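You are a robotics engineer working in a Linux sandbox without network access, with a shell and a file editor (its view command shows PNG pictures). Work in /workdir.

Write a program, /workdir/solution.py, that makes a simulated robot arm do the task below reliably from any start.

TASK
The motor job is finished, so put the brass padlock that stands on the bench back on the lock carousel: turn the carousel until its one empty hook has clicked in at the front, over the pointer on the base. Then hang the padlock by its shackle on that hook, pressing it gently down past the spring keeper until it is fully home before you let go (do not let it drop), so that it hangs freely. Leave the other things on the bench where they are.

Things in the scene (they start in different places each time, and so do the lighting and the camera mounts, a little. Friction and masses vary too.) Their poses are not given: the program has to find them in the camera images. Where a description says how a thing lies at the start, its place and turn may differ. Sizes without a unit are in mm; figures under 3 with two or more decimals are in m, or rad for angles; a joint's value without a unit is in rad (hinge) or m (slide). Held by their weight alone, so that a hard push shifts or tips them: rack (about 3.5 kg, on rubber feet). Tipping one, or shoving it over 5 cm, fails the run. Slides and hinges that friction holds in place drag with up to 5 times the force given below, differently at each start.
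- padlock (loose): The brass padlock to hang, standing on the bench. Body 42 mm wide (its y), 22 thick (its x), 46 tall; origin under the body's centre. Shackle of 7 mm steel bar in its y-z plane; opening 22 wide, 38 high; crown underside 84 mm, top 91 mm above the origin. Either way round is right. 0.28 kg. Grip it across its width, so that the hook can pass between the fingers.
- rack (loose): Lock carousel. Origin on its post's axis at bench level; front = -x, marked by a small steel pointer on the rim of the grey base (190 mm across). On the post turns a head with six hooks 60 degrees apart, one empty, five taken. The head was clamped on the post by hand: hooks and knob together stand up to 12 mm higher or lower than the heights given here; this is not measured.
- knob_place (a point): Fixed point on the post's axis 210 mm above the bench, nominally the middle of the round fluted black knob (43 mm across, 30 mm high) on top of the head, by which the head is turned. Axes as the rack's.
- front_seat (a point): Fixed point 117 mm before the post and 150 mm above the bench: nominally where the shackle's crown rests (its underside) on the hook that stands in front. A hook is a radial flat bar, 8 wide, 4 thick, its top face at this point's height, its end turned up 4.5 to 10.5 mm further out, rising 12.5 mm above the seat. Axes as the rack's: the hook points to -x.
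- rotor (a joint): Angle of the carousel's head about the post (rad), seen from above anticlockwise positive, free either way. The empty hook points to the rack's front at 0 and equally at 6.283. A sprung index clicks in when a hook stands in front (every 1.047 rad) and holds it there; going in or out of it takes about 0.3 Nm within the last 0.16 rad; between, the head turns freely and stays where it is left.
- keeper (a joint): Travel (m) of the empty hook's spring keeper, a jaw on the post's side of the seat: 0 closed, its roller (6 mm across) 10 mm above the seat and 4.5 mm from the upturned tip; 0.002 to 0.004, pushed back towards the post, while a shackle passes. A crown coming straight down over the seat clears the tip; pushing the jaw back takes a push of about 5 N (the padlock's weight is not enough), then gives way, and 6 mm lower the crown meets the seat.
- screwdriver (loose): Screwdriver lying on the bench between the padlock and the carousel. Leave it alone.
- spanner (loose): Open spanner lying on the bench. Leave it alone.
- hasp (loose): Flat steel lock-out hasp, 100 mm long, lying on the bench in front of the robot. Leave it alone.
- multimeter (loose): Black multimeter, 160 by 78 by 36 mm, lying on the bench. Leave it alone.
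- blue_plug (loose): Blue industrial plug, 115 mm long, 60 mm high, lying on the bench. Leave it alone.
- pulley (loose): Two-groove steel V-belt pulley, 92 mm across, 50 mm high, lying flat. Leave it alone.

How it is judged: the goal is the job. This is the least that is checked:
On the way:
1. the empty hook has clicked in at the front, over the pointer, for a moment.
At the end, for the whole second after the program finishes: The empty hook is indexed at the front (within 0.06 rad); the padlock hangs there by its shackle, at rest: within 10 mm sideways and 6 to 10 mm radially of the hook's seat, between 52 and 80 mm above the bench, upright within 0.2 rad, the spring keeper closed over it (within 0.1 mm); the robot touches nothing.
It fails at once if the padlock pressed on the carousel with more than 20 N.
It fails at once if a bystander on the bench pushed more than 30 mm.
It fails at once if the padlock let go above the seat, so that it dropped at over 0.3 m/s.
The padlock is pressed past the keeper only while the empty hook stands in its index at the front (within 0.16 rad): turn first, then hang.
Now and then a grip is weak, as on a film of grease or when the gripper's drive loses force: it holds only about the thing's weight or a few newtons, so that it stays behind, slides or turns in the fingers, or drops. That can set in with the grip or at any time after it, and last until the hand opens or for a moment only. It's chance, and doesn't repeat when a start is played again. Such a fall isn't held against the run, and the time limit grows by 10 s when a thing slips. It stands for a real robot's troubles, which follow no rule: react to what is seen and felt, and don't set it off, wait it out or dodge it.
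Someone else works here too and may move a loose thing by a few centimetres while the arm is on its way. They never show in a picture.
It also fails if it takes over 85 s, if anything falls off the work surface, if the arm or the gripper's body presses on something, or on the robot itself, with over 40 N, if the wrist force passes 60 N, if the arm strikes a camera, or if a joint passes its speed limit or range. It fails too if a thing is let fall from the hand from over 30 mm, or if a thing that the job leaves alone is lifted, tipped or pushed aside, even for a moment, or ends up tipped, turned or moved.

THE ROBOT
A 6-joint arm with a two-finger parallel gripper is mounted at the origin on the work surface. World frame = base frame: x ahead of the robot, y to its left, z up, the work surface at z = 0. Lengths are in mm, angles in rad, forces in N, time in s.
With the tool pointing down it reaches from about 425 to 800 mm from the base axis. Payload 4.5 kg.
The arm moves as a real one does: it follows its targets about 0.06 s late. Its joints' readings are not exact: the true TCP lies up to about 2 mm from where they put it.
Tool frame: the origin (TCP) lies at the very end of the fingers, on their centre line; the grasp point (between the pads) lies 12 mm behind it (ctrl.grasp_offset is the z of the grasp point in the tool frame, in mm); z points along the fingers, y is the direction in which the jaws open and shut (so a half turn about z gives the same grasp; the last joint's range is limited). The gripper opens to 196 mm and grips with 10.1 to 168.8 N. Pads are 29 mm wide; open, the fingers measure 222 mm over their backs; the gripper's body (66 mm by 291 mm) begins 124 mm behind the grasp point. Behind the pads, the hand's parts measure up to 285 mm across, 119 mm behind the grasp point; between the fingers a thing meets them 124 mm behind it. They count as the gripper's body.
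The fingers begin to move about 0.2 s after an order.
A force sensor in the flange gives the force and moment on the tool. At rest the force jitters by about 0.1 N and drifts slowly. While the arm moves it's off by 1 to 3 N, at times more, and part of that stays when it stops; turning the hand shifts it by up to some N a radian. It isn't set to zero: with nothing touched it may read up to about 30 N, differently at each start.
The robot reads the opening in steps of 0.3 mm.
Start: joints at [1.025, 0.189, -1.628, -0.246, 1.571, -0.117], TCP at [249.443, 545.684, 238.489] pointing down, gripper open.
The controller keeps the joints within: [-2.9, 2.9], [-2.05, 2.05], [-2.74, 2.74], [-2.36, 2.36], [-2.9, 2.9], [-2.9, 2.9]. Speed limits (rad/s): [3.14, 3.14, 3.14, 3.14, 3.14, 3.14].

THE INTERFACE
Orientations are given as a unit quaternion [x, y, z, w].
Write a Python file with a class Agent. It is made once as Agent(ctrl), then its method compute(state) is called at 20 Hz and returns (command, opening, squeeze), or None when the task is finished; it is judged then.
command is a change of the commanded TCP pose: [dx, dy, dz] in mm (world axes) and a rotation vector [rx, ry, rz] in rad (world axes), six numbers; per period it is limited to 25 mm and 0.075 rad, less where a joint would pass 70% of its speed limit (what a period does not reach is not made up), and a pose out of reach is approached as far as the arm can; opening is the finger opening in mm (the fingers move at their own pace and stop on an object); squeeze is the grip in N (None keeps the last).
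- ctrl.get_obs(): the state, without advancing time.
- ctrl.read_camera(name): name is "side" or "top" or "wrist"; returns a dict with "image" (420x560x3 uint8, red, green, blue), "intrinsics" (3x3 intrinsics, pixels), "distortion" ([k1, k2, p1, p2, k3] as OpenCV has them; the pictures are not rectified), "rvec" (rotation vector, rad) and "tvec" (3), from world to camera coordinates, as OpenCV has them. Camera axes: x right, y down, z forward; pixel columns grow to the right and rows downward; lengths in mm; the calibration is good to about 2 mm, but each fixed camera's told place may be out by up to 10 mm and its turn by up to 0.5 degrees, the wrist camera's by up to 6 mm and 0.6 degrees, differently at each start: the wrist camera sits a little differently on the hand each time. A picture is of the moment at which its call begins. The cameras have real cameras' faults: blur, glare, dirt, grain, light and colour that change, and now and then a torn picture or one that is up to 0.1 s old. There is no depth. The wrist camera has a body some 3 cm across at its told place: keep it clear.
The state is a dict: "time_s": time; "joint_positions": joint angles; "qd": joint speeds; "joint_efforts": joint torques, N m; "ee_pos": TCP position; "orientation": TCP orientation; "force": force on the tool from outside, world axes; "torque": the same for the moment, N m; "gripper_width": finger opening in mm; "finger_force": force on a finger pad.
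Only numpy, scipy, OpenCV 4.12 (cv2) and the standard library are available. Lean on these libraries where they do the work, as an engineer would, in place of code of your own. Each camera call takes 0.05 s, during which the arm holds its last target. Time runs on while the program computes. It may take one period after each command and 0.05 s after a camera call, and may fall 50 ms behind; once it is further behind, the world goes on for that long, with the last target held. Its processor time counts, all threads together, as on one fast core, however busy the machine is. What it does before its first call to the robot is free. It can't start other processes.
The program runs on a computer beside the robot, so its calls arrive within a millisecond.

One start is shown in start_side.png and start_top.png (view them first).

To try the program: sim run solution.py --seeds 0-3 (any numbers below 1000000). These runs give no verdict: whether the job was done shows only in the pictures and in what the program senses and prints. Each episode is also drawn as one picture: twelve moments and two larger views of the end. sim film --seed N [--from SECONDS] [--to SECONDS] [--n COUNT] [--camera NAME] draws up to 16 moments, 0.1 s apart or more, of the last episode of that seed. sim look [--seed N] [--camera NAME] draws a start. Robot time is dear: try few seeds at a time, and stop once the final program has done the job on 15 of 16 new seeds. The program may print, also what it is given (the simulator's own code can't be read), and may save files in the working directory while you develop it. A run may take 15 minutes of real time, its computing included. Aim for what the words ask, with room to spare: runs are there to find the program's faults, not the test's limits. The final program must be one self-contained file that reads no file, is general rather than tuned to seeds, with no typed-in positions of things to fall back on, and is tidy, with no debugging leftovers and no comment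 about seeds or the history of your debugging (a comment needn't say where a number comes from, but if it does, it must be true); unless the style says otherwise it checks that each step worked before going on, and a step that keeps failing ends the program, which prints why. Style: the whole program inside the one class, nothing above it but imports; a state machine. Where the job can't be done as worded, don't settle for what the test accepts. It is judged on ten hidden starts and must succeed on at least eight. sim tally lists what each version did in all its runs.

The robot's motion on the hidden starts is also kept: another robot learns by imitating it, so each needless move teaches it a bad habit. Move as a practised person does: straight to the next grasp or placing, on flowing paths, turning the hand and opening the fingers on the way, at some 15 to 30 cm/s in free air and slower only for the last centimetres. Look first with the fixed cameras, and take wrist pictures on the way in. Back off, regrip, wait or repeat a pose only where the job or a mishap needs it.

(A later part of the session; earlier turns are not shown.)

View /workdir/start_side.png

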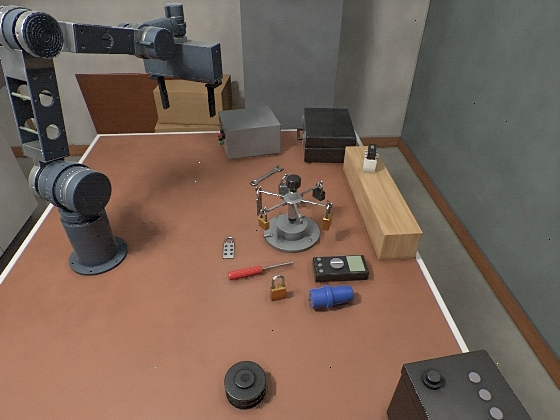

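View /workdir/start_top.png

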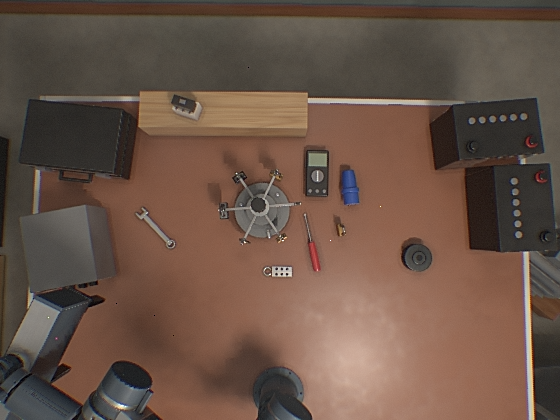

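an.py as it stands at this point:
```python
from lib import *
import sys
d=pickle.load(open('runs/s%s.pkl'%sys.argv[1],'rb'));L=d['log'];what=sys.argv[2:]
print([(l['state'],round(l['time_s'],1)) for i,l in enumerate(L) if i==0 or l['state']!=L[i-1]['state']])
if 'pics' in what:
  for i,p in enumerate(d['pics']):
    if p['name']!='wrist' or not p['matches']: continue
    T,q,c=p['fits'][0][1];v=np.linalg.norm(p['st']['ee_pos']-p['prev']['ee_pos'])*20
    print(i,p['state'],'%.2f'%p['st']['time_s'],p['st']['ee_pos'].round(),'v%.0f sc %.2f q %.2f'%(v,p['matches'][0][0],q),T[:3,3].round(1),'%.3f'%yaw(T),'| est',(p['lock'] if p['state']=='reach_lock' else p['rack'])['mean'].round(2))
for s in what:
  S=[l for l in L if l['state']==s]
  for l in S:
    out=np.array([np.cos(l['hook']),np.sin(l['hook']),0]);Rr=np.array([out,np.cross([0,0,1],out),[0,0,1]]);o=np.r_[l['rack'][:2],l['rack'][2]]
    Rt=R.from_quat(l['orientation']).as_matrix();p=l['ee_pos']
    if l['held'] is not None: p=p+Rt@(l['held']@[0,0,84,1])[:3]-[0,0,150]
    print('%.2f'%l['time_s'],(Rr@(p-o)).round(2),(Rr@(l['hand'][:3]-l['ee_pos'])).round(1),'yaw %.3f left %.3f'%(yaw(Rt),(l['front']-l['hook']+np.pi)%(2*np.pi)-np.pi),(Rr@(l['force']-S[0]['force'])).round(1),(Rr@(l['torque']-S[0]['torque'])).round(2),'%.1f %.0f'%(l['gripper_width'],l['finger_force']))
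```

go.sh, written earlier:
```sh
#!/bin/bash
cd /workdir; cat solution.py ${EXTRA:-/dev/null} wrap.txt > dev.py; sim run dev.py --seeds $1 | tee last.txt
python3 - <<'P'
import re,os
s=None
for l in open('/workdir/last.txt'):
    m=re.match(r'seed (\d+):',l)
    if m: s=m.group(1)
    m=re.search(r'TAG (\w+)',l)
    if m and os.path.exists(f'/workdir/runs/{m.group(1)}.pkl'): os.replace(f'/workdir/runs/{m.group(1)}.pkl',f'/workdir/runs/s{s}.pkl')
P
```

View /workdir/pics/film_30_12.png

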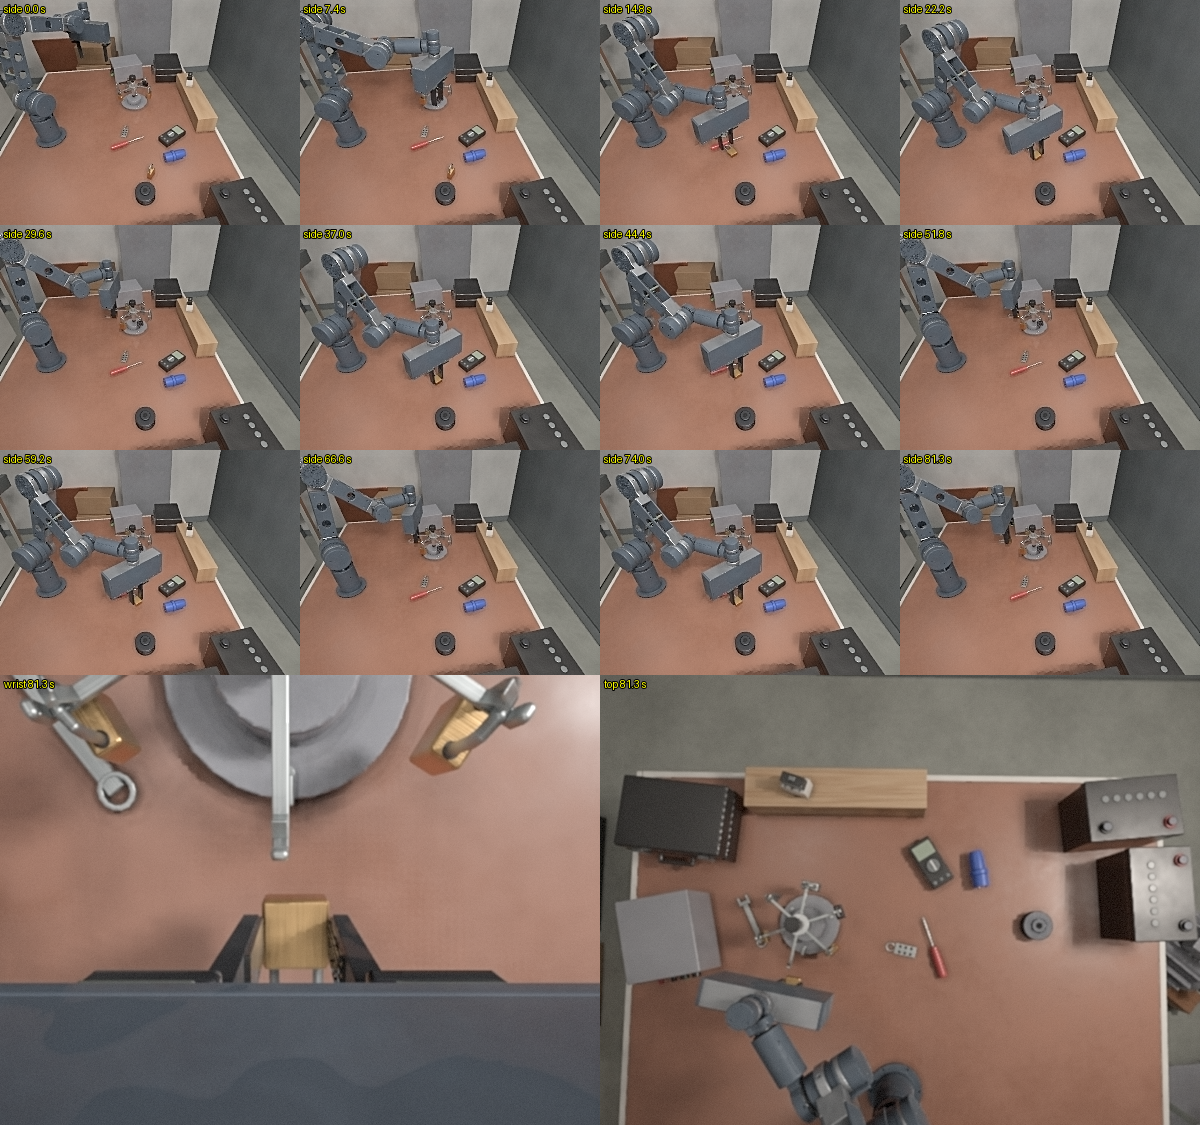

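```bash
cd /workdir && sed -n 256,272p solution.py; sed -n 748,803p solution.py; cat wrap.txt inj_drop.txt go.sh; python3 an.py 12 stand_up | head -120; sim film --seed 12 --from 14 --to 20 --n 16 --camera wrist
```

```text
            return "press"
        return self.retry("put_down", "the empty hook is not where it was left")

    def press(self):
        """Lower the crown past the keeper until it presses on the seat, yielding to radial force."""
        out = np.r_[self.outward(), 0]
        seat = self.at_hook(self.SEAT_RADIUS, 0)[2]
        stalled, touched = 0, None
        while True:
            lift = self.obs["ee_pos"][2] - seat
            force = self.obs["force"] - self.unloaded
            stalled += np.linalg.norm(force) > 9.5
            if touched is None and force[2] > 2:
                touched = lift
            # The keeper and the tip stop a crown 12 mm up, but not one that was hanging freely between them.
            if force[2] > 8.5 and (lift < 7 or touched - lift > 9 or self.regripped and stalled):
                self.home = True
            uv = self.project(view, lock + beside, head @ self.placed((0, 0, 0, k * self.SIXTH)))[None]
            if self.sample(view["free"], uv[:, :len(lock)], cv2.BORDER_CONSTANT).all():
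                here, there = np.split(self.sample(view["ycc"], uv)[0], [len(lock)])
                contrast = np.linalg.norm((here[:, None] - there) * [0.5, 1, 1], axis=2).min(axis=1) / (there[:, 0].mean() + 40)
                loads[k] = np.minimum(contrast, 0.2).mean()
        self.hook_loads.append(loads)

    def track(self, T, sigma):
        """A Kalman estimate of (x, y, z, yaw)."""
        return {"mean": np.r_[T[:3, 3], self.heading(T)], "cov": np.diag(np.square(sigma, dtype=float)),
                "seen": 0, "rival": None, "missed": False}

    @staticmethod
    def confirmed(track):
        return track["seen"] >= 2 and (track["rival"] is None or np.linalg.norm((track["rival"][0] - track["mean"])[:2]) < 12)

    def update(self, track, view, T, cov, height, symmetry):
        """Fuse a sighting. One that disagrees is believed only if the next says the same: the thing was moved."""
        seen = np.r_[T[:3, 3], self.nearest(self.heading(T), track["mean"][3], symmetry)]
        sight = self.unit(T[:3, 3] + [0, 0, height] - np.linalg.inv(view["T"])[:3, 3])
        axes = np.zeros((4, 6))
        axes[:3, :3], axes[3, 3:] = T[:3, :3], T[2, :3]
        speed = np.linalg.norm(view["velocity"]) + 200 * view["spin"]
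        noise = 2 * axes @ cov @ axes.T + np.diag(np.square([0.5 + 0.005 * speed] * 3 + [0.004 + 0.03 * view["spin"]]))
        stale = 0.03 * view["velocity"]    # what an old picture would be off by
        if cov[2, 2] > 0:
            noise[:3, :3] += 3 ** 2 * np.outer(sight, sight)
        else:
            stale = stale - sight * stale[2] / sight[2]
        noise[:3, :3] += np.outer(stale, stale)
        track["cov"] += np.diag([0.3, 0.3, 0.1, 0.003]) ** 2
        for mean, spread in [(track["mean"], track["cov"])] + [track["rival"]] * (track["rival"] is not None):
            miss = seen - mean
            if miss @ np.linalg.solve(spread + noise, miss) < 30:
                gain = spread @ np.linalg.inv(spread + noise)
                track.update(mean=mean + gain @ miss, cov=spread - gain @ spread, rival=None, seen=track["seen"] + 1)
                return True
        track["rival"] = (seen, noise)
        return False

    # ---------------------------------------------------------------- pictures

    def view(self, shot):
        return {"image": shot["image"], "K": shot["intrinsics"], "distortion": shot["distortion"],
                "T": self.pose(shot["tvec"], shot["rvec"]), "free": np.ones(shot["image"].shape[:2], np.uint8),
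                "ycc": cv2.cvtColor(shot["image"].astype(np.float32), cv2.COLOR_RGB2YCrCb) * np.float32([1, 2.5, 2.5])}

    def fixed_view(self, name):
        return self.view(self.ctrl.read_camera(name))

    def wrist_view(self):
        """A wrist picture with its calibrated pose, and with the hand and what it holds masked out."""
        now = self.ctrl.get_obs()
        view = self.view(self.ctrl.read_camera("wrist"))
        span = max(now["time_s"] - self.previous["time_s"], self.PERIOD)
        velocity = (now["ee_pos"] - self.previous["ee_pos"]) / span


import pickle, traceback, time, copy
_Agent = Agent
class _Ctrl:
    def __init__(s, c, a): s.c = c; s.a = a; s.grasp_offset = c.grasp_offset
    def get_obs(s):
        s.last = s.c.get_obs(); return s.last
    def read_camera(s, n):
        r = s.c.read_camera(n)
        s.a.pics.append(dict(r, name=n, st=getattr(s, 'last', None), obs=s.a.obs, prev=s.a.previous, state=s.a.state, held=s.a.held, rack=copy.deepcopy(s.a.rack), lock=copy.deepcopy(s.a.lock), fits=[], matches=[]))
        return r
class Agent(_Agent):
    def __init__(s, ctrl):
        s.pics = []; s.log = []
        super().__init__(_Ctrl(ctrl, s))
    def fit(s, view, model, *a, **k):
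        r = super().fit(view, model, *a, **k); s.pics[-1]['fits'].append((len(model), r)); return r
    def match(s, *a, **k):
        r = super().match(*a, **k); s.pics[-1]['matches'].append(max(r, key=lambda m: m[0])); return r
    def compute(s, st):
        try: r = super().compute(st)
        except Exception:
            print(traceback.format_exc()); r = None
        s.log.append(dict(st, state=s.state, hand=s.hand.copy(), opening=s.opening, rack=None if s.rack is None else s.rack['mean'].copy(), held=s.held,
                          lock=None if s.lock is None else s.lock['mean'].copy(), front=s.front(), hook=s.hook_angle() if s.hook_loads else 0))
        if r is not None and st['time_s'] > 80: r = None
        if r is None or len(s.log) % 100000 == 0: s.dump()
        return r
    def dump(s):
        import zlib
        tag = '%08x' % zlib.crc32(s.pics[1]['tvec'].tobytes())
        pickle.dump(dict(log=s.log, pics=s.pics, mount=s.mount, votes=s.front_votes, loads=s.hook_loads), open('/workdir/runs/%s.pkl' % tag, 'wb'))
        print('TAG', tag, s.state)


_A0 = Agent
class Agent(_A0):
    """dev only: lets the padlock go once during the carry"""
    t0 = None
    def compute(s, st):
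        r = super().compute(st)
        if r and s.t0 is None and s.state == 'carry' and np.linalg.norm(s.hand[:2] - s.picked_at[:2]) > 40: s.t0 = st['time_s']
        if r and s.t0 is not None and st['time_s'] < s.t0 + 0.2: r = (r[0], 50.0, r[2])
        return r
#!/bin/bash
cd /workdir; cat solution.py ${EXTRA:-/dev/null} wrap.txt > dev.py; sim run dev.py --seeds $1 | tee last.txt
python3 - <<'P'
import re,os
s=None
for l in open('/workdir/last.txt'):
    m=re.match(r'seed (\d+):',l)
    if m: s=m.group(1)
    m=re.search(r'TAG (\w+)',l)
    if m and os.path.exists(f'/workdir/runs/{m.group(1)}.pkl'): os.replace(f'/workdir/runs/{m.group(1)}.pkl',f'/workdir/runs/s{s}.pkl')
P
[('reach_knob', 0.0), ('turn_head', 3.6), ('reach_lock', 5.9), ('grip_lock', 10.2), ('carry', 10.6), ('after_slip', 11.7), ('put_down', 11.8), ('search', 11.9), ('stand_up', 12.7), ('reach_lock', 17.7), ('grip_lock', 19.2), ('carry', 19.6), ('after_slip', 19.8), ('put_down', 20.0), ('reach_lock', 20.8), ('grip_lock', 21.9), ('carry', 22.3), ('press', 26.5), ('after_slip', 29.1), ('put_down', 29.3), ('reach_lock', 35.8), ('grip_lock', 36.5), ('carry', 36.9), ('after_slip', 40.4), ('put_down', 40.7), ('reach_lock', 46.8), ('grip_lock', 47.5), ('carry', 47.9), ('press', 51.9), ('after_slip', 54.5), ('put_down', 54.7), ('reach_lock', 61.2), ('grip_lock', 62.1), ('carry', 62.5), ('press', 66.5), ('after_slip', 69.1), ('put_down', 69.3), ('reach_lock', 75.8), ('grip_lock', 76.7), ('carry', 77.1)]
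12.67 [-73.53 504.97 205.33] [ 1.4 -0.6 -1.5] yaw -0.512 left 0.001 [0. 0. 0.] [0. 0. 0.] 87.8 0
12.97 [-73.25 505.13 205.14] [ 3.  -3.3 -2.4] yaw -0.512 left 0.001 [-1.4  0.5  0.8] [0.08 0.14 0.03] 87.8 0
13.02 [-72.03 504.24 204.19] [ 4.6 -6.1 -3.3] yaw -0.522 left 0.001 [-1.5  1.5  0.8] [0.16 0.09 0.  ] 87.8 0
13.07 [-70.07 501.94 202.84] [ 6.4 -8.7 -4.5] yaw -0.540 left 0.001 [-1.8  1.4  0.7] [0.12 0.1  0.01] 87.8 0
13.12 [-67.27 498.32 200.99] [  8.8 -11.2  -6.2] yaw -0.567 left 0.001 [-1.   1.   1.2] [0.12 0.1  0.02] 87.8 0
13.22 [-62.36 492.28 197.64] [ 10.4 -12.9  -7.8] yaw -0.605 left 0.001 [-3.2  4.5  2.2] [0.36 0.32 0.07] 74.3 0
13.27 [-58.44 487.34 195.07] [ 13.4 -16.4 -11.3] yaw -0.642 left 0.001 [-3.2  3.3  2.5] [0.25 0.21 0.02] 63.8 0
13.32 [-52.36 479.96 190.36] [ 13.8 -16.8 -13.1] yaw -0.688 left 0.001 [-2.4  0.4  0.6] [0.1  0.06 0.04] 57.5 0
13.37 [-45.45 471.68 184.27] [ 12.6 -15.6 -14. ] yaw -0.738 left 0.001 [-1.4 -0.9  1.1] [-0.04 -0.05  0.03] 55.3 0
13.47 [-36.83 461.77 175.57] [  9.1 -12.  -12.7] yaw -0.793 left 0.001 [-3.   4.1  3. ] [0.35 0.23 0.12] 54.0 0
13.52 [-33.35 456.58 170.94] [ 10.1 -12.3 -15.9] yaw -0.834 left 0.001 [-2.4  2.3  3.2] [0.07 0.1  0.06] 54.0 0
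13.57 [-28.39 450.43 163.7 ] [  8.8 -10.7 -16.9] yaw -0.875 left 0.001 [-2.   0.3  1.5] [-0.09 -0.06  0.06] 54.0 0
13.62 [-23.6  444.82 155.57] [  7.   -8.5 -17.3] yaw -0.911 left 0.001 [-1.8 -0.5 -0.6] [-0.12 -0.05  0.07] 54.0 0
13.72 [-18.51 439.06 145.6 ] [  4.   -5.2 -16. ] yaw -0.944 left 0.001 [-1.3  2.6  4.5] [0.11 0.02 0.12] 54.0 0
13.77 [-17.64 436.85 140.03] [  4.4  -4.6 -19.1] yaw -0.959 left 0.001 [-1.9  1.   3.6] [-0.02  0.03  0.09] 54.0 0
13.82 [-15.62 434.47 131.62] [  2.9  -2.8 -19.3] yaw -0.973 left 0.001 [-0.9 -0.1  2.2] [-0.1  -0.09  0.1 ] 54.0 0
13.87 [-13.9  432.79 122.55] [  1.4  -1.4 -18.6] yaw -0.981 left 0.001 [-0.5 -0.2  1.9] [-0.13 -0.16  0.1 ] 54.0 0
13.97 [-12.29 431.62 111.31] [ -0.2  -0.4 -15.4] yaw -0.988 left 0.001 [-1.1  0.1  3.9] [-0.07 -0.14  0.11] 54.0 0
14.02 [-13.38 431.76 105.67] [  0.9  -0.5 -17.6] yaw -0.993 left 0.001 [-2.7  0.1  3.1] [-0.01  0.01  0.11] 54.0 0
14.07 [-13.43 431.69  97.89] [  1.   -0.5 -17.4] yaw -0.995 left 0.001 [-2.8  0.4  1.2] [-0.04 -0.04  0.11] 54.0 0
14.12 [-13.1  431.58  89.74] [  1.   -0.3 -16.5] yaw -0.997 left 0.001 [-2.  -0.2  0.8] [-0.04 -0.07  0.11] 54.0 0
14.22 [-12.25 431.33  79.78] [  0.2  -0.  -13.6] yaw -0.997 left 0.001 [-1.9 -0.1  3.4] [-0.05 -0.1   0.12] 54.0 0
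14.27 [-13.09 431.56  74.79] [  1.1  -0.2 -15.3] yaw -0.996 left 0.001 [-2.1  1.   2.7] [-0.01  0.01  0.11] 54.0 0
14.32 [-13.05 431.56  68.06] [  1.1  -0.2 -15. ] yaw -0.995 left 0.001 [-0.4  0.9  1.4] [-0.02 -0.02  0.12] 54.0 0
14.37 [-12.73 431.47  61.08] [  1.   -0.2 -14.2] yaw -0.994 left 0.001 [-1.3  1.4  0.4] [-0.03 -0.07  0.11] 54.0 0
14.47 [-12.01 431.27  52.65] [  0.3  -0.  -11.6] yaw -0.994 left 0.001 [-1.   0.   3.7] [-0.03 -0.11  0.1 ] 54.0 0
14.52 [-12.71 431.47  48.42] [  1.1  -0.2 -12.9] yaw -0.995 left 0.001 [-1.4  0.2  2.5] [-0.02  0.02  0.11] 54.0 0
14.57 [-12.71 431.46  42.82] [  1.1  -0.2 -12.5] yaw -0.996 left 0.001 [-2.   0.1  0.6] [-0.03 -0.06  0.11] 54.0 0
14.62 [-12.45 431.39  37.09] [  1.   -0.1 -11.7] yaw -0.996 left 0.001 [-1.3  0.1  1.1] [-0.03 -0.06  0.11] 54.0 0
14.72 [-11.85 431.22  30.22] [ 0.5  0.1 -9.5] yaw -0.996 left 0.001 [-1.  -0.2  2.5] [-0.03 -0.09  0.12] 54.0 0
14.77 [-12.39 431.37  26.8 ] [  1.   -0.1 -10.4] yaw -0.996 left 0.001 [-1.5  0.6  1.5] [-0.03 -0.02  0.1 ] 54.0 0
14.82 [-12.36 431.36  22.34] [  1.  -0. -10.] yaw -0.996 left 0.001 [-1.7  0.5  1.1] [-0.04 -0.04  0.1 ] 54.0 0
14.87 [-12.15 431.31  17.84] [ 0.8  0.  -8.5] yaw -0.996 left 0.001 [-0.6  0.2  0.8] [-0.03 -0.04  0.12] 54.0 0
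14.92 [-11.98 431.26  13.78] [ 0.6  0.1 -5.3] yaw -0.996 left 0.001 [-0.6  0.8 -0.1] [-0.05 -0.04  0.11] 54.0 0
14.97 [-11.75 431.2   10.77] [ 0.4  0.1 -2.3] yaw -0.996 left 0.001 [-1.1  1.1 -1.4] [-0.06 -0.04  0.11] 54.0 0
15.02 [-11.55 431.14   9.4 ] [ 0.2  0.2 -1. ] yaw -0.996 left 0.001 [-1.3  0.7 -0.8] [-0.04 -0.06  0.11] 54.0 0
15.07 [-11.61 431.16   9.21] [ 0.3  0.2 -0.8] yaw -0.996 left 0.001 [-1.4  0.4  0.5] [-0.05 -0.05  0.1 ] 54.0 0
15.12 [-11.73 431.19   9.29] [ 0.4  0.1 -0.8] yaw -0.996 left 0.001 [-1.3  0.3  0.6] [-0.04 -0.05  0.11] 54.0 0
15.17 [-11.76 431.2    9.32] [ 0.4  0.1 -0.9] yaw -0.997 left 0.001 [-1.3  0.4  0.7] [-0.03 -0.05  0.1 ] 54.0 0
15.22 [-11.78 431.2    9.33] [ 0.4  0.1 -0.9] yaw -0.997 left 0.001 [-1.3  0.5  0.6] [-0.04 -0.06  0.1 ] 49.3 0
15.27 [-11.75 431.19   9.32] [ 0.4  0.1 -0.9] yaw -0.997 left 0.001 [-1.2  1.1  0.4] [-0.05  0.02  0.1 ] 40.1 0
15.32 [-11.75 431.18   9.32] [ 0.4  0.1 -0.9] yaw -0.997 left 0.001 [-1.4  0.6  0.6] [0.04 0.02 0.1 ] 35.4 10
15.37 [-11.74 431.18   9.32] [0.  0.5 0.9] yaw -0.997 left 0.001 [-1.6  1.   0.6] [0.06 0.03 0.1 ] 35.4 10
15.42 [-11.61 431.14   9.36] [-0.9  1.4  4.5] yaw -0.997 left 0.001 [-2.1  0.7 -1.5] [0.02 0.11 0.11] 35.4 10
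15.47 [-11.01 431.05  10.19] [-2.8  2.8  8.9] yaw -0.997 left 0.001 [-0.9 -0.8 -2.8] [-0.13 -0.09  0.12] 35.4 10
15.52 [-11.18 431.54  13.12] [-4.2  4.  11.9] yaw -0.997 left 0.001 [-0.2 -0.3 -3.1] [-0.21 -0.15  0.12] 35.4 10
15.57 [-12.31 432.72  18.01] [-4.4  4.2 10.9] yaw -0.997 left 0.001 [-0.5 -0.4 -3.2] [-0.14 -0.17  0.12] 35.4 10
15.62 [-14.18 434.31  23.64] [-3.7  3.8  8.3] yaw -0.997 left 0.001 [-1.3 -0.  -0.2] [-0.04 -0.08  0.12] 35.4 10
15.67 [-16.01 435.82  28.2 ] [-3.2  3.7  6.7] yaw -0.997 left 0.001 [-1.1  0.8  0.9] [-0.05 -0.05  0.12] 35.4 10
15.72 [-17.33 437.13  31.55] [-3.2  3.8  6.2] yaw -0.997 left 0.001 [-1.4  0.8 -1.2] [-0.12 -0.09  0.12] 35.4 10
15.77 [-18.49 438.44  34.4 ] [-3.6  4.1  6.1] yaw -0.997 left 0.001 [-0.4 -0.3 -2.1] [-0.12 -0.11  0.12] 35.4 10
15.82 [-19.8  439.88  37.17] [-3.9  4.3  6. ] yaw -0.997 left 0.001 [-0.6  0.2 -1.7] [-0.13 -0.14  0.12] 35.4 10
15.87 [-21.37 441.51  40.  ] [-4.   4.4  5.7] yaw -0.997 left 0.001 [-0.4  0.2 -1.7] [-0.12 -0.12  0.12] 35.4 10
15.92 [-23.13 443.3   42.82] [-4.   4.4  5.2] yaw -0.997 left 0.001 [-0.7 -0.1 -1.3] [-0.11 -0.11  0.12] 35.4 10
15.97 [-24.98 445.17  45.52] [-4.   4.5  4.8] yaw -0.997 left 0.001 [-1.1 -0.1 -0.8] [-0.11 -0.1   0.13] 35.4 10
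16.02 [-26.89 447.12  48.08] [-4.   4.6  4.4] yaw -0.997 left 0.001 [-1.6 -0.3 -1.8] [-0.11 -0.11  0.13] 35.4 10
16.07 [-28.84 449.15  50.48] [-4.   4.6  4. ] yaw -0.997 left 0.001 [-1.2  0.2 -1.3] [-0.11 -0.12  0.12] 35.4 10
16.12 [-30.85 451.22  52.7 ] [-4.1  4.7  3.6] yaw -0.997 left 0.001 [-0.9  0.2 -1. ] [-0.1  -0.1   0.13] 35.4 10
16.17 [-32.91 453.33  54.76] [-4.1  4.8  3.2] yaw -0.997 left 0.001 [-1.4 -0.3 -1.5] [-0.11 -0.12  0.12] 35.4 10
16.22 [-35.03 455.52  56.66] [-4.2  4.9  2.8] yaw -0.997 left 0.001 [-1.3 -0.1 -0.6] [-0.11 -0.11  0.11] 35.4 10
16.27 [-37.19 457.76  58.42] [-4.3  5.   2.4] yaw -0.997 left 0.001 [-1.  -0.1 -1.5] [-0.1  -0.12  0.12] 35.4 10
16.32 [-39.48 460.1   60.3 ] [-4.3  5.   1.7] yaw -0.997 left 0.001 [-0.9 -0.  -1.2] [-0.07 -0.16  0.12] 35.4 10
16.37 [-41.95 462.51  62.09] [-4.1  5.   1. ] yaw -0.997 left 0.001 [-1.1 -0.2 -1.1] [-0.1  -0.1   0.11] 35.4 10
16.42 [-44.33 464.92  63.43] [-4.1  5.   0.5] yaw -0.997 left 0.001 [-1.3 -0.1 -1.6] [-0.1  -0.08  0.11] 35.4 10
16.47 [-46.59 467.32  64.4 ] [-4.2  5.1  0.2] yaw -0.997 left 0.001 [-1.3 -0.1 -1.6] [-0.1  -0.11  0.13] 35.4 10
16.52 [-48.86 469.75  65.12] [-4.3  5.2 -0. ] yaw -0.997 left 0.001 [-0.7 -0.  -1.9] [-0.11 -0.1   0.12] 35.4 10
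16.57 [-51.17 472.2   65.65] [-4.4  5.2 -0.3] yaw -0.997 left 0.001 [-1.3 -0.9 -1.5] [-0.09 -0.11  0.12] 35.4 10
16.62 [-53.53 474.69  65.99] [-4.5  5.3 -0.5] yaw -0.997 left 0.001 [-1.2 -0.6 -1.6] [-0.08 -0.08  0.12] 35.4 10
16.67 [-55.9  477.2   66.14] [-4.5  5.3 -0.6] yaw -0.997 left 0.001 [-1.2 -0.4 -1.7] [-0.09 -0.09  0.12] 35.4 10
16.72 [-58.27 479.71  66.16] [-4.6  5.3 -0.7] yaw -0.997 left 0.001 [-1.9  0.2 -1.7] [-0.07 -0.09  0.12] 35.4 10
16.77 [-60.67 482.23  66.11] [-4.6  5.3 -0.8] yaw -0.997 left 0.001 [-1.2  0.  -1.5] [-0.07 -0.09  0.12] 35.4 10
16.82 [-63.09 484.72  66.02] [-3.6  4.3 -0.8] yaw -0.997 left 0.001 [-0.6  0.2 -1. ] [-0.09 -0.09  0.12] 35.4 10
16.87 [-65.35 487.05  65.93] [-1.3  1.9 -0.7] yaw -0.997 left 0.001 [-2.  1. -1.] [0.04 0.04 0.13] 35.4 10
16.92 [-66.72 488.49  65.87] [ 0.   0.5 -0.6] yaw -0.997 left 0.001 [-2.7  1.5 -1.6] [0.13 0.09 0.12] 35.4 10
16.97 [-66.97 488.79  65.8 ] [ 0.3  0.2 -0.5] yaw -0.997 left 0.001 [-1.3  0.4 -1.4] [-0.03 -0.05  0.12] 35.4 10
17.02 [-66.93 488.77  65.76] [ 0.3  0.2 -0.5] yaw -0.997 left 0.001 [-1.1 -0.2 -1.5] [-0.08 -0.08  0.12] 35.4 10
17.07 [-66.93 488.77  65.76] [ 0.3  0.2 -0.5] yaw -0.997 left 0.001 [-1.2  0.1 -1.6] [-0.09 -0.08  0.12] 35.4 10
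17.12 [-66.94 488.77  65.78] [ 0.3  0.2 -0.5] yaw -0.997 left 0.001 [-1.   0.2  0.3] [-0.01 -0.07  0.12] 40.1 0
17.17 [-66.94 488.77  65.78] [ 0.3  0.2 -0.5] yaw -0.997 left 0.001 [-0.9  0.   0.3] [-0.04 -0.06  0.12] 49.0 0
17.22 [-66.94 488.78  65.78] [0.3 0.2 1.3] yaw -0.997 left 0.001 [-0.9  0.2  0.1] [-0.03 -0.05  0.12] 55.0 0
17.27 [-66.81 488.73  65.86] [0.1 0.3 5. ] yaw -0.997 left 0.001 [-1.5  0.5 -1. ] [-0.01 -0.02  0.12] 56.9 0
17.32 [-66.27 488.54  67.06] [-0.4  0.5  9.4] yaw -0.997 left 0.001 [-0.8 -0.2 -2.2] [-0.04 -0.06  0.12] 57.5 0
17.37 [-65.99 488.43  70.48] [-0.7  0.6 13.5] yaw -0.997 left 0.001 [-1.  -0.2 -2.1] [-0.03 -0.06  0.12] 57.8 0
17.42 [-66.02 488.44  76.07] [-0.7  0.5 16.8] yaw -0.997 left 0.001 [-0.6  0.4 -1.7] [-0.02 -0.05  0.12] 57.8 0
17.47 [-66.12 488.48  83.52] [-0.6  0.5 16.4] yaw -0.997 left 0.001 [-0.5  0.6 -1. ] [-0.02 -0.04  0.11] 57.8 0
17.52 [-66.46 488.6   92.09] [-0.2  0.4 12.9] yaw -0.997 left 0.001 [-0.9  0.4  1.7] [-0.02 -0.04  0.11] 58.1 0
17.57 [-66.99 488.79  99.74] [0.3 0.2 8.5] yaw -0.997 left 0.001 [-2.  -0.   2.6] [-0.02 -0.02  0.1 ] 58.1 0
17.62 [-67.29 488.9  105.36] [0.6 0.1 4.1] yaw -0.997 left 0.001 [-1.5  0.4  2. ] [-0.01 -0.02  0.11] 58.1 0
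picture: /workdir/pics/part_1_12.png
```

View /workdir/pics/part_1_12.png

```bash
cd /workdir && sim film --seed 12 --from 15 --to 19.5 --n 16 --camera side; sim film --seed 14 --from 10.5 --to 15.5 --n 16 --camera side;  python3 an.py 14 carry after_slip put_down | head -90
```

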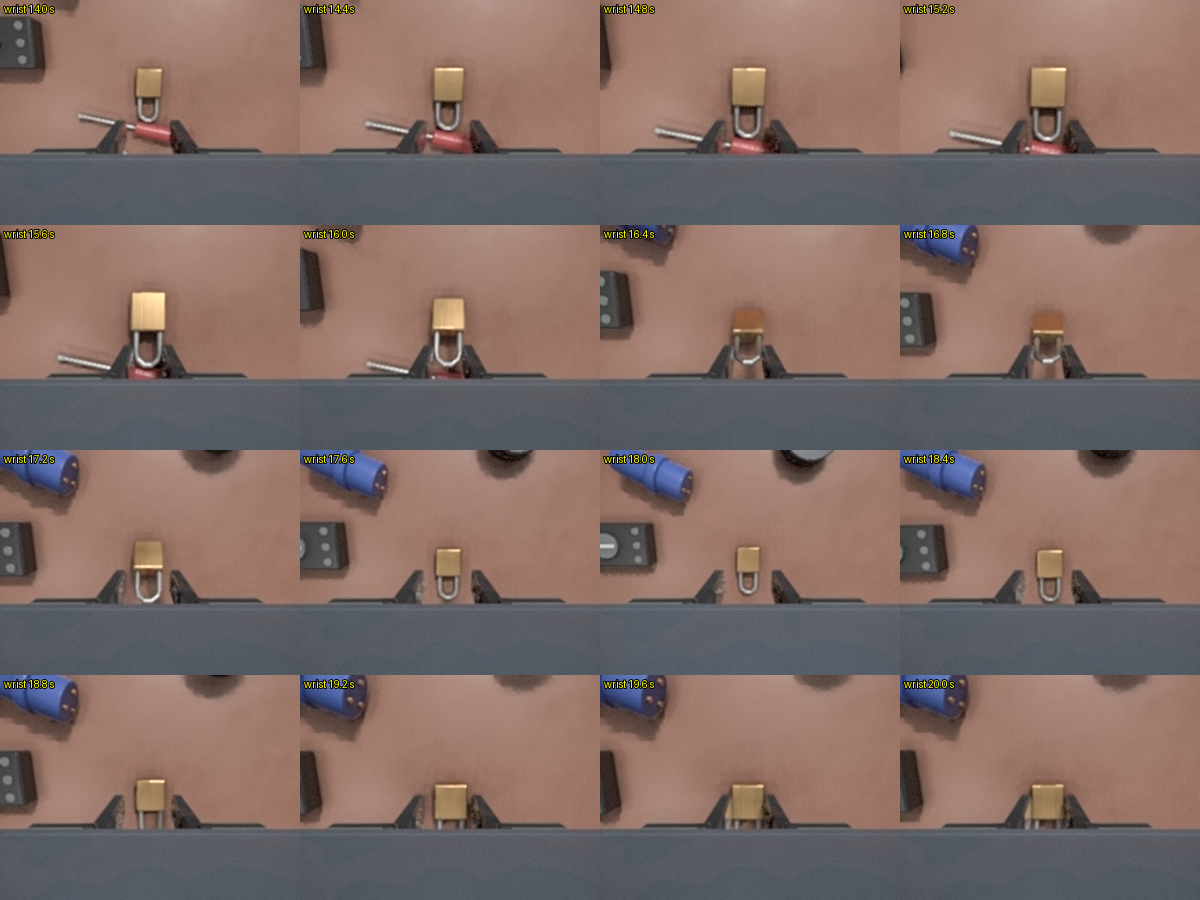

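```text
picture: /workdir/pics/part_2_12.png
picture: /workdir/pics/part_3_14.png
[('reach_knob', 0.0), ('turn_head', 4.4), ('reach_lock', 7.5), ('grip_lock', 10.6), ('carry', 11.0), ('after_slip', 11.1), ('put_down', 11.3), ('reach_lock', 12.2), ('grip_lock', 12.7), ('carry', 13.1), ('after_slip', 14.2), ('put_down', 14.4), ('search', 14.4), ('failed', 15.2)]
10.97 [ -0.87 263.26 -68.1 ] [0.1 0.4 1.8] yaw 1.431 left 0.000 [0. 0. 0.] [0. 0. 0.] 41.4 110
11.07 [ -0.77 263.19 -68.02] [-0.1  0.5  5.5] yaw 1.431 left 0.000 [-1.2  0.5 -4.5] [ 0.13  0.18 -0.  ] 41.4 110
13.12 [ -0.79 263.31 -68.1 ] [-0.1  0.6  2.2] yaw 1.430 left 0.000 [-0.5  0.1 -2.7] [ 0.16  0.24 -0.01] 41.4 110
13.22 [ -0.58 263.16 -67.93] [-0.3  0.8  5.8] yaw 1.430 left 0.000 [-0.5 -0.1 -4.9] [ 0.1   0.16 -0.  ] 41.4 110
13.27 [ -0.26 262.93 -66.51] [-0.7  1.1 10. ] yaw 1.430 left 0.000 [-0.1 -0.1 -6.6] [ 0.07  0.12 -0.02] 41.4 110
13.32 [ -0.16 262.87 -62.92] [-0.8  1.1 13.9] yaw 1.430 left 0.000 [ 0.6  0.4 -6.4] [ 0.07  0.12 -0.  ] 41.4 110
13.37 [ -0.29 262.96 -57.09] [-0.7  1.  17.4] yaw 1.430 left 0.000 [-0.3 -0.2 -6.9] [ 0.1   0.15 -0.01] 41.4 110
13.47 [ -1.34 263.72 -46.24] [ 0.6  0.1 17.8] yaw 1.430 left 0.000 [-1.9  2.  -7.6] [ 0.23  0.36 -0.  ] 41.4 110
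13.52 [ -0.37 263.03 -39.88] [-0.6  0.9 23.1] yaw 1.430 left 0.000 [ 0.9  0.2 -8.3] [ 0.02  0.05 -0.  ] 41.4 110
13.57 [ -0.2  262.91 -29.51] [-0.8  1.1 24.1] yaw 1.430 left 0.000 [-0.2  0.7 -6.8] [ 0.05  0.09 -0.01] 41.4 110
13.62 [ -0.65 263.23 -17.3 ] [-0.2  0.7 23.3] yaw 1.430 left 0.000 [-0.8  0.9 -4.2] [0.12 0.18 0.  ] 41.4 110
13.67 [ -1.01 263.49  -5.16] [ 2.2 -0.9 22.4] yaw 1.430 left 0.000 [-1.7  0.8 -4.1] [ 0.13  0.18 -0.01] 41.4 110
13.72 [ -0.74 263.31   6.52] [ 9.4 -5.6 17.8] yaw 1.427 left 0.000 [-1.9  3.  -3.7] [0.24 0.36 0.02] 41.4 110
13.77 [  1.61 261.84  17.59] [15.1 -9.4 10. ] yaw 1.406 left 0.000 [-4.3  3.  -1.5] [0.48 0.75 0.04] 41.4 110
13.82 [  7.23 258.23  26.11] [ 17.9 -11.3   3.3] yaw 1.356 left 0.000 [-3.1  2.   0.2] [0.29 0.41 0.  ] 41.4 110
13.87 [ 15.03 253.11  30.28] [ 18.5 -11.6   0.2] yaw 1.297 left 0.000 [-0.4  2.7 -0.6] [ 0.17  0.24 -0.02] 41.4 110
13.92 [ 23.77 247.35  31.61] [ 18.1 -11.3  -0.6] yaw 1.235 left 0.000 [-1.6  0.7 -3.9] [ 0.09  0.14 -0.02] 41.4 110
13.97 [ 32.49 241.62  32.1 ] [ 17.8 -11.1  -1. ] yaw 1.172 left 0.000 [-1.2  0.8 -3.2] [ 0.09  0.13 -0.02] 41.4 110
14.02 [ 41.07 236.01  32.35] [ 17.7 -11.   -1.5] yaw 1.108 left 0.000 [-0.4 -0.4 -4.3] [ 0.1   0.14 -0.03] 41.4 110
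14.07 [ 49.59 230.43  32.37] [ 17.7 -11.   -1.9] yaw 1.044 left 0.000 [-2.  -1.2 -3.8] [ 0.11  0.15 -0.04] 41.4 110
14.12 [ 58.   224.94  32.36] [14.5 -8.9 -2.3] yaw 0.979 left 0.000 [-1.  -0.1 -1.7] [ 0.12  0.14 -0.04] 45.8 0
14.17 [ 65.74 219.84  32.18] [ 8.4 -4.9 -2.2] yaw 0.920 left 0.000 [ 1.6 -0.1 -1.3] [-0.06 -0.1  -0.08] 48.7 0
11.12 [ -0.31 262.86 -66.95] [-0.6  0.9  4.4] yaw 1.431 left 0.000 [0. 0. 0.] [0. 0. 0.] 41.7 66
11.17 [ -0.37 262.89 -64.22] [-0.5  0.9  1.7] yaw 1.431 left 0.000 [0.8 0.3 3.8] [-0.03 -0.05 -0.01] 41.7 57
11.22 [ -0.98 263.34 -62.42] [ 0.2  0.3 -0.1] yaw 1.431 left 0.000 [-0.2  0.4  3.4] [ 0.08  0.09 -0.  ] 41.7 56
14.22 [ 70.94 216.37  31.79] [ 3.2 -1.4 -1.8] yaw 0.882 left 0.000 [ 2.1 -2.7  4. ] [-0.19 -0.32 -0.08] 49.6 0
14.27 [ 73.1  214.94  31.61] [ 1.1 -0.  -1.7] yaw 0.867 left 0.000 [ 1.9 -1.7  4.7] [-0.11 -0.2  -0.06] 49.9 0
14.32 [ 73.4  214.79  31.61] [ 0.8  0.1 -1.7] yaw 0.864 left 0.000 [ 0.1 -0.   4.6] [ 0.03  0.   -0.05] 45.2 0
11.32 [ -1.01 263.36 -62.16] [ 0.2  0.3 -0.4] yaw 1.431 left 0.000 [0. 0. 0.] [0. 0. 0.] 41.7 56
11.37 [ -0.99 263.33 -62.19] [ 0.2  0.4 -0.3] yaw 1.431 left 0.000 [-0.1  0.1  0. ] [0.01 0.01 0.  ] 41.7 56
11.42 [ -0.98 263.33 -62.19] [ 0.2  0.4 -0.3] yaw 1.431 left 0.000 [ 0.1  0.2 -0. ] [ 0.02  0.01 -0.  ] 41.7 56
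11.47 [ -0.98 263.33 -62.19] [ 0.2  0.4 -0.3] yaw 1.431 left 0.000 [-0.3  0.2 -0.2] [ 0.03  0.01 -0.  ] 41.7 56
11.52 [ -0.97 263.33 -62.2 ] [ 0.2  0.4 -1.2] yaw 1.431 left 0.000 [0.2 0.3 0. ] [ 0.01  0.   -0.  ] 41.7 56
11.57 [ -0.97 263.33 -62.2 ] [ 0.2  0.4 -2.1] yaw 1.431 left 0.000 [0.1 0.3 0.3] [0.01 0.   0.01] 41.7 56
11.62 [ -1.13 263.45 -62.19] [ 0.4  0.2 -3. ] yaw 1.431 left 0.000 [-0.1  0.2  0.7] [-0.   -0.04 -0.  ] 41.7 56
11.67 [ -1.47 263.68 -62.48] [ 0.8 -0.1 -3.6] yaw 1.431 left 0.000 [-0.2  0.5  0.9] [0.03 0.03 0.  ] 41.7 56
11.72 [ -1.59 263.77 -63.23] [ 0.9 -0.2 -3.8] yaw 1.431 left 0.000 [-0.2  0.4  0.9] [0.03 0.02 0.  ] 41.7 56
11.77 [ -1.52 263.72 -64.33] [ 0.8 -0.1 -3.6] yaw 1.431 left 0.000 [0.1 0.4 0.2] [0.01 0.   0.  ] 41.7 56
11.82 [ -1.39 263.62 -65.53] [ 0.7  0.  -3.3] yaw 1.431 left 0.000 [-0.3  0.6  0. ] [ 0.01 -0.01  0.  ] 41.7 56
11.87 [ -1.29 263.55 -66.69] [ 0.6  0.1 -2.1] yaw 1.431 left 0.000 [-0.1 -0.4  0.1] [ 0.02 -0.    0.  ] 41.7 56
11.92 [ -1.16 263.47 -67.69] [ 0.4  0.2 -1.1] yaw 1.431 left 0.000 [-0.1 -0.  -0.5] [0.02 0.01 0.  ] 41.7 56
11.97 [ -1.07 263.4  -68.09] [ 0.3  0.3 -0.7] yaw 1.431 left 0.000 [0.1 0.  2.2] [-0.04 -0.17  0.  ] 41.7 56
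12.02 [ -1.11 263.42 -68.08] [ 0.4  0.2 -0.7] yaw 1.431 left 0.000 [0.2 0.3 0.2] [ 0.02 -0.01 -0.  ] 41.7 56
12.07 [ -1.12 263.43 -68.08] [ 0.4  0.2 -0.7] yaw 1.431 left 0.000 [-0.1  0.1  0.4] [ 0.   -0.01 -0.  ] 41.7 56
12.12 [ -1.22 263.5  -67.96] [ 0.5  0.1 -0.9] yaw 1.431 left 0.000 [ 0.1 -0.2  3. ] [ 0.01 -0.02 -0.  ] 46.5 0
14.37 [ 73.35 214.9   31.7 ] [0.9 0.  0.1] yaw 0.863 left 0.000 [-0.4 -0.1  3. ] [ 0.04 -0.01 -0.04] 36.3 0
```

View /workdir/pics/part_2_12.png

View /workdir/pics/part_3_14.png

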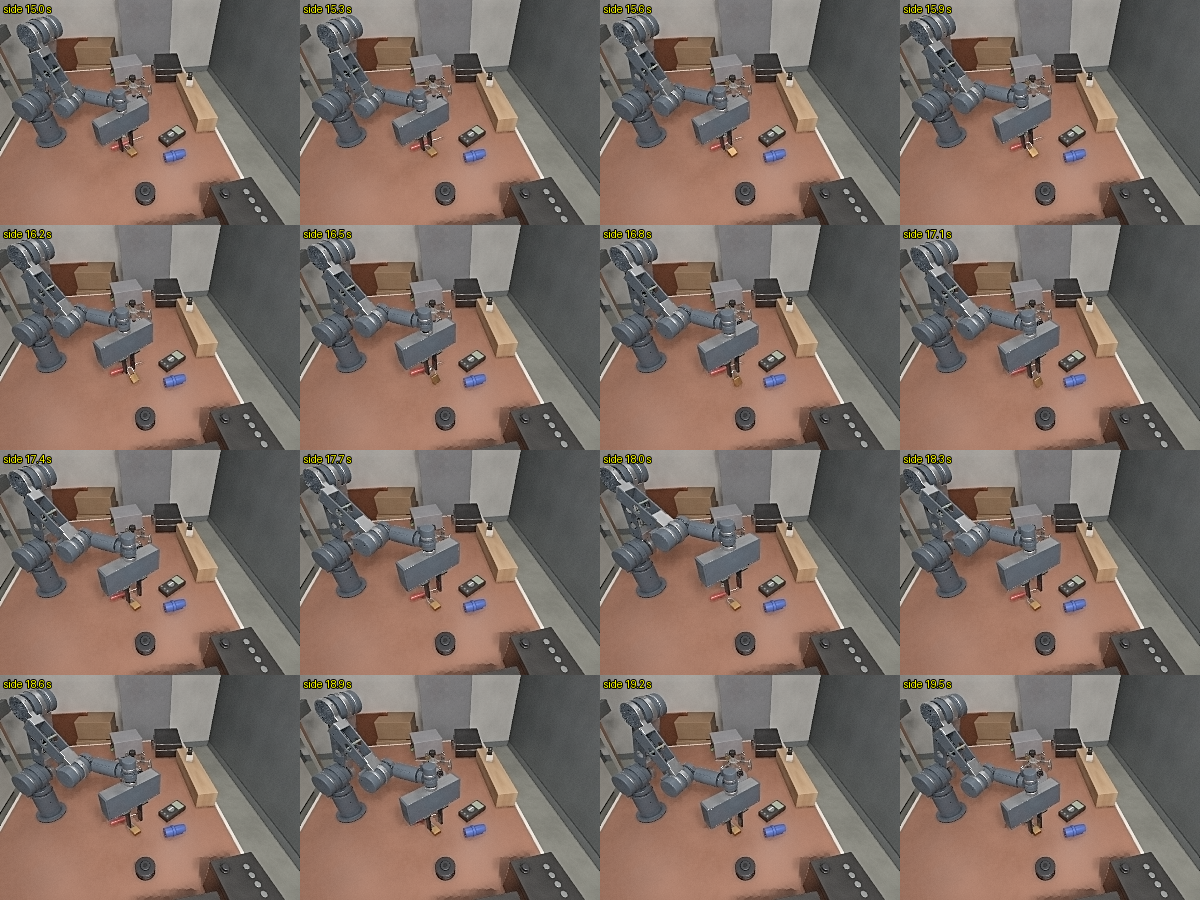

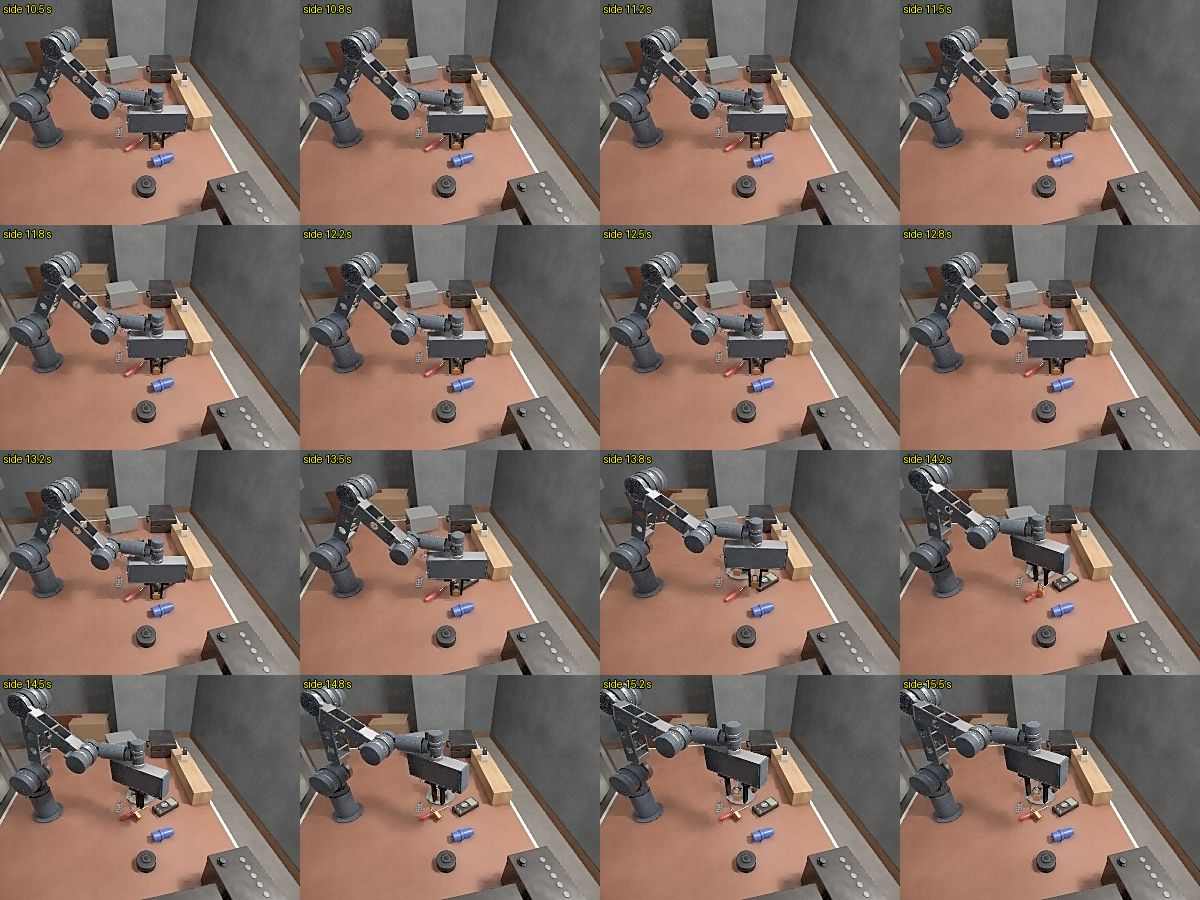

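```bash
cd /workdir && cat lib.py edl.py; ls runs; cat > t20.py <<'E'
import pickle,glob,numpy as np
for f in sorted(glob.glob('runs/s*.pkl')):
    try: d=pickle.load(open(f,'rb'))
    except Exception as e: print(f,'bad'); continue
    print(f,[ (round(p['obs']['time_s'],1), [round(x[1][1],2) for x in p['fits']]) for p in d['pics'] if p['state']=='grip_lock'])
E
python3 t20.py
```

```text
import pickle,cv2,numpy as np,glob,time
from scipy.spatial.transform import Rotation as R
np.set_printoptions(precision=3,suppress=True,linewidth=160)
def proj(c,P):
    P=np.asarray(P,float); Rm=cv2.Rodrigues(c['rvec'])[0]
    q=P@Rm.T+c['tvec']; x=q[...,0]/q[...,2]; y=q[...,1]/q[...,2]
    k1,k2,p1,p2,k3=c['distortion']; r=x*x+y*y; g=1+r*(k1+r*(k2+r*k3)); K=c['intrinsics']
    return np.stack([K[0,0]*(x*g+2*p1*x*y+p2*(r+2*x*x))+K[0,2],K[1,1]*(y*g+p1*(r+2*y*y)+2*p2*x*y)+K[1,2]],-1)
def samp(im,uv): return cv2.remap(im,uv.astype(np.float32),None,cv2.INTER_LINEAR,borderMode=cv2.BORDER_REPLICATE)
def grid(xs,ys,z):
    X,Y=np.meshgrid(xs,ys,indexing='ij'); return np.stack([X,Y,np.full_like(X,z)],-1)
def find_rack(c):
    s=3.;xs=np.arange(250,950,s);ys=np.arange(-600,600,s)
    g=np.log(c['image'][...,2].astype(np.float32)+20)
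    g=samp(g,proj(c,grid(xs,ys,150)))
    th=np.minimum(cv2.morphologyEx(g,cv2.MORPH_TOPHAT,cv2.getStructuringElement(cv2.MORPH_ELLIPSE,(7,7))),.35)
    u=np.arange(-40,41)*s;X,Y=np.meshgrid(u,u,indexing='ij');r=np.hypot(X,Y);a=np.arctan2(Y,X)
    best=[]
    for ph in np.arange(0,60,3)*np.pi/180:
        d=r*np.sin((a-ph+np.pi/6)%(np.pi/3)-np.pi/6)
        k=(1-(d/6)**2)*np.exp(-d*d/72)*((r>40)&(r<110))
        m=cv2.filter2D(th,-1,k.astype(np.float32)/k[k>0].sum())
        best.append(m)
    best=np.array(best);p,i,j=np.unravel_index(best.argmax(),best.shape)
    m=best.max(0);v=m[i,j];m[max(i-30,0):i+30,max(0,j-30):j+30]=0
    return xs[i],ys[j],p*3*np.pi/180,v,m.max()
def brass(im):
    f=cv2.GaussianBlur(im.astype(np.float32),(0,0),.8)+8
    return (f[...,1]-f[...,2]-.45*(f[...,0]-f[...,2]))/f[...,0]
def find_lock(t,sd,rk):
    s=3.;xs=np.arange(300,850,s);ys=np.arange(-600,600,s)
    ms=[]
    for c in (t,sd):
        b=brass(c['image']); b=b-cv2.blur(b,(31,31))
        ms.append(np.maximum(cv2.GaussianBlur(samp(b,proj(c,grid(xs,ys,28))),(0,0),3),0))
    m=np.sqrt(ms[0]*ms[1]);G=grid(xs,ys,0);m[np.hypot(G[...,0]-rk[0],G[...,1]-rk[1])<150]=0
    i,j=np.unravel_index(m.argmax(),m.shape);v=m[i,j];m[max(i-15,0):i+15,max(0,j-15):j+15]=0
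    return xs[i],ys[j],v,m.max(),ms[0][i,j],ms[1][i,j]
def brass(im):
    f=np.log(cv2.GaussianBlur(im.astype(np.float32),(0,0),.8)+12)
    y=f[...,1]-f[...,2]; r=f[...,0]-f[...,1]
    def bg(a): 
        s=cv2.resize(a,None,fx=1/8,fy=1/8,interpolation=cv2.INTER_AREA)
        return cv2.resize(cv2.medianBlur(cv2.medianBlur(s,5),5),a.shape[::-1])
    dy=y-bg(y); dr=r-bg(r)
    return np.clip(dy-np.maximum(dr,0),0,1)*(r>.03)
def find_lock(t,sd,rk):
    s=3.;xs=np.arange(300,850,s);ys=np.arange(-600,600,s)
    ms=[]
    for c in (t,sd):
        b=brass(c['image'])
        m=cv2.GaussianBlur(samp(b,proj(c,grid(xs,ys,28))),(0,0),3)
        ms.append(np.maximum(m-cv2.GaussianBlur(m,(0,0),12),0))
    m=np.sqrt(ms[0]*ms[1]);G=grid(xs,ys,0);m[np.hypot(G[...,0]-rk[0],G[...,1]-rk[1])<150]=0
    i,j=np.unravel_index(m.argmax(),m.shape);v=m[i,j];m[max(i-15,0):i+15,max(0,j-15):j+15]=0
    return xs[i],ys[j],v,m.max(),ms[0][i,j],ms[1][i,j]
def yaw(T): return np.arctan2(T[1,0],T[0,0])
def overlay(V,v,model,T,c,h,k,meas=True):
    x0,y0=int(c[0]-h),int(c[1]-h)
    im=cv2.warpAffine(v['image'][:,:,::-1].copy(),np.float32([[k,0,-x0*k],[0,k,-y0*k]]),(int(2*h*k),int(2*h*k)),flags=cv2.INTER_CUBIC)
    _,uv,_=V.outline(v,model,T)
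    for u in uv: cv2.circle(im,tuple(np.rint((u-[x0,y0])*k).astype(int)),2,(0,255,0),-1)
    if meas:
      for u,w in zip(V.dbg[1],V.dbg[3]):
        if w>.03: cv2.circle(im,tuple(np.rint((u-[x0,y0])*k).astype(int)),1,(255,0,0),-1)
    return im
def tile(ims,n):
    ims=list(ims)
    while len(ims)%n: ims.append(ims[0]*0)
    return np.vstack([np.hstack(ims[i:i+n]) for i in range(0,len(ims),n)])
def replay(d,i,Agent,a=None):
    p=d['pics'][i]
    class C:
        grasp_offset=-11.5
        def get_obs(s): return p['st']
        def read_camera(s,n): return p
    if a is None: a=Agent(C())
    a.ctrl=C();a.mount=d['mount'];a.obs=p['obs'];a.previous=p['prev'];a.held=p['held'];a.rack=p['rack'];a.lock=p['lock'];a.hook_loads=list(d['loads']);a.front_votes=d['votes'].copy()
    a.hand=np.r_[a.obs['ee_pos'],a.heading(a.tool())]
    return a
s=open('solution.py').read()
def rep(a,b,n=1):
    global s
    assert s.count(a)>=1,a
    s=s.replace(a,b)
def between(a,b,new):
    global s
    i=s.index(a); j=s.index(b,i); s=s[:i]+new+s[j:]
def save(): open('solution.py','w').write(s)
445866e5.pkl
s1.pkl
s10.pkl
s100.pkl
s11.pkl
s12.pkl
s135.pkl
s14.pkl
s2.pkl
s3.pkl
s4.pkl
s5.pkl
s6.pkl
s7.pkl
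s8.pkl
s9.pkl
runs/s1.pkl []
runs/s10.pkl [(9.2, [np.float64(0.72)])]
runs/s100.pkl [(10.3, [np.float64(0.54)])]
runs/s11.pkl [(11.1, [np.float64(0.8)])]
runs/s12.pkl [(10.6, [np.float64(0.58)]), (19.6, [np.float64(0.25)]), (22.3, [np.float64(0.23)]), (36.9, [np.float64(0.28)]), (47.9, [np.float64(0.28)]), (62.5, [np.float64(0.34)]), (77.1, [np.float64(0.36)])]
runs/s135.pkl [(10.0, [np.float64(0.6)])]
runs/s14.pkl [(11.0, [np.float64(0.76)]), (13.1, [np.float64(0.63)])]
runs/s2.pkl []
runs/s3.pkl []
runs/s4.pkl []
runs/s5.pkl []
runs/s6.pkl [(11.1, [np.float64(0.72)])]
runs/s7.pkl [(11.5, [np.float64(0.74)]), (19.3, [np.float64(0.72)])]
runs/s8.pkl [(10.9, [np.float64(0.58)])]
runs/s9.pkl [(9.6, [np.float64(0.52)])]
```

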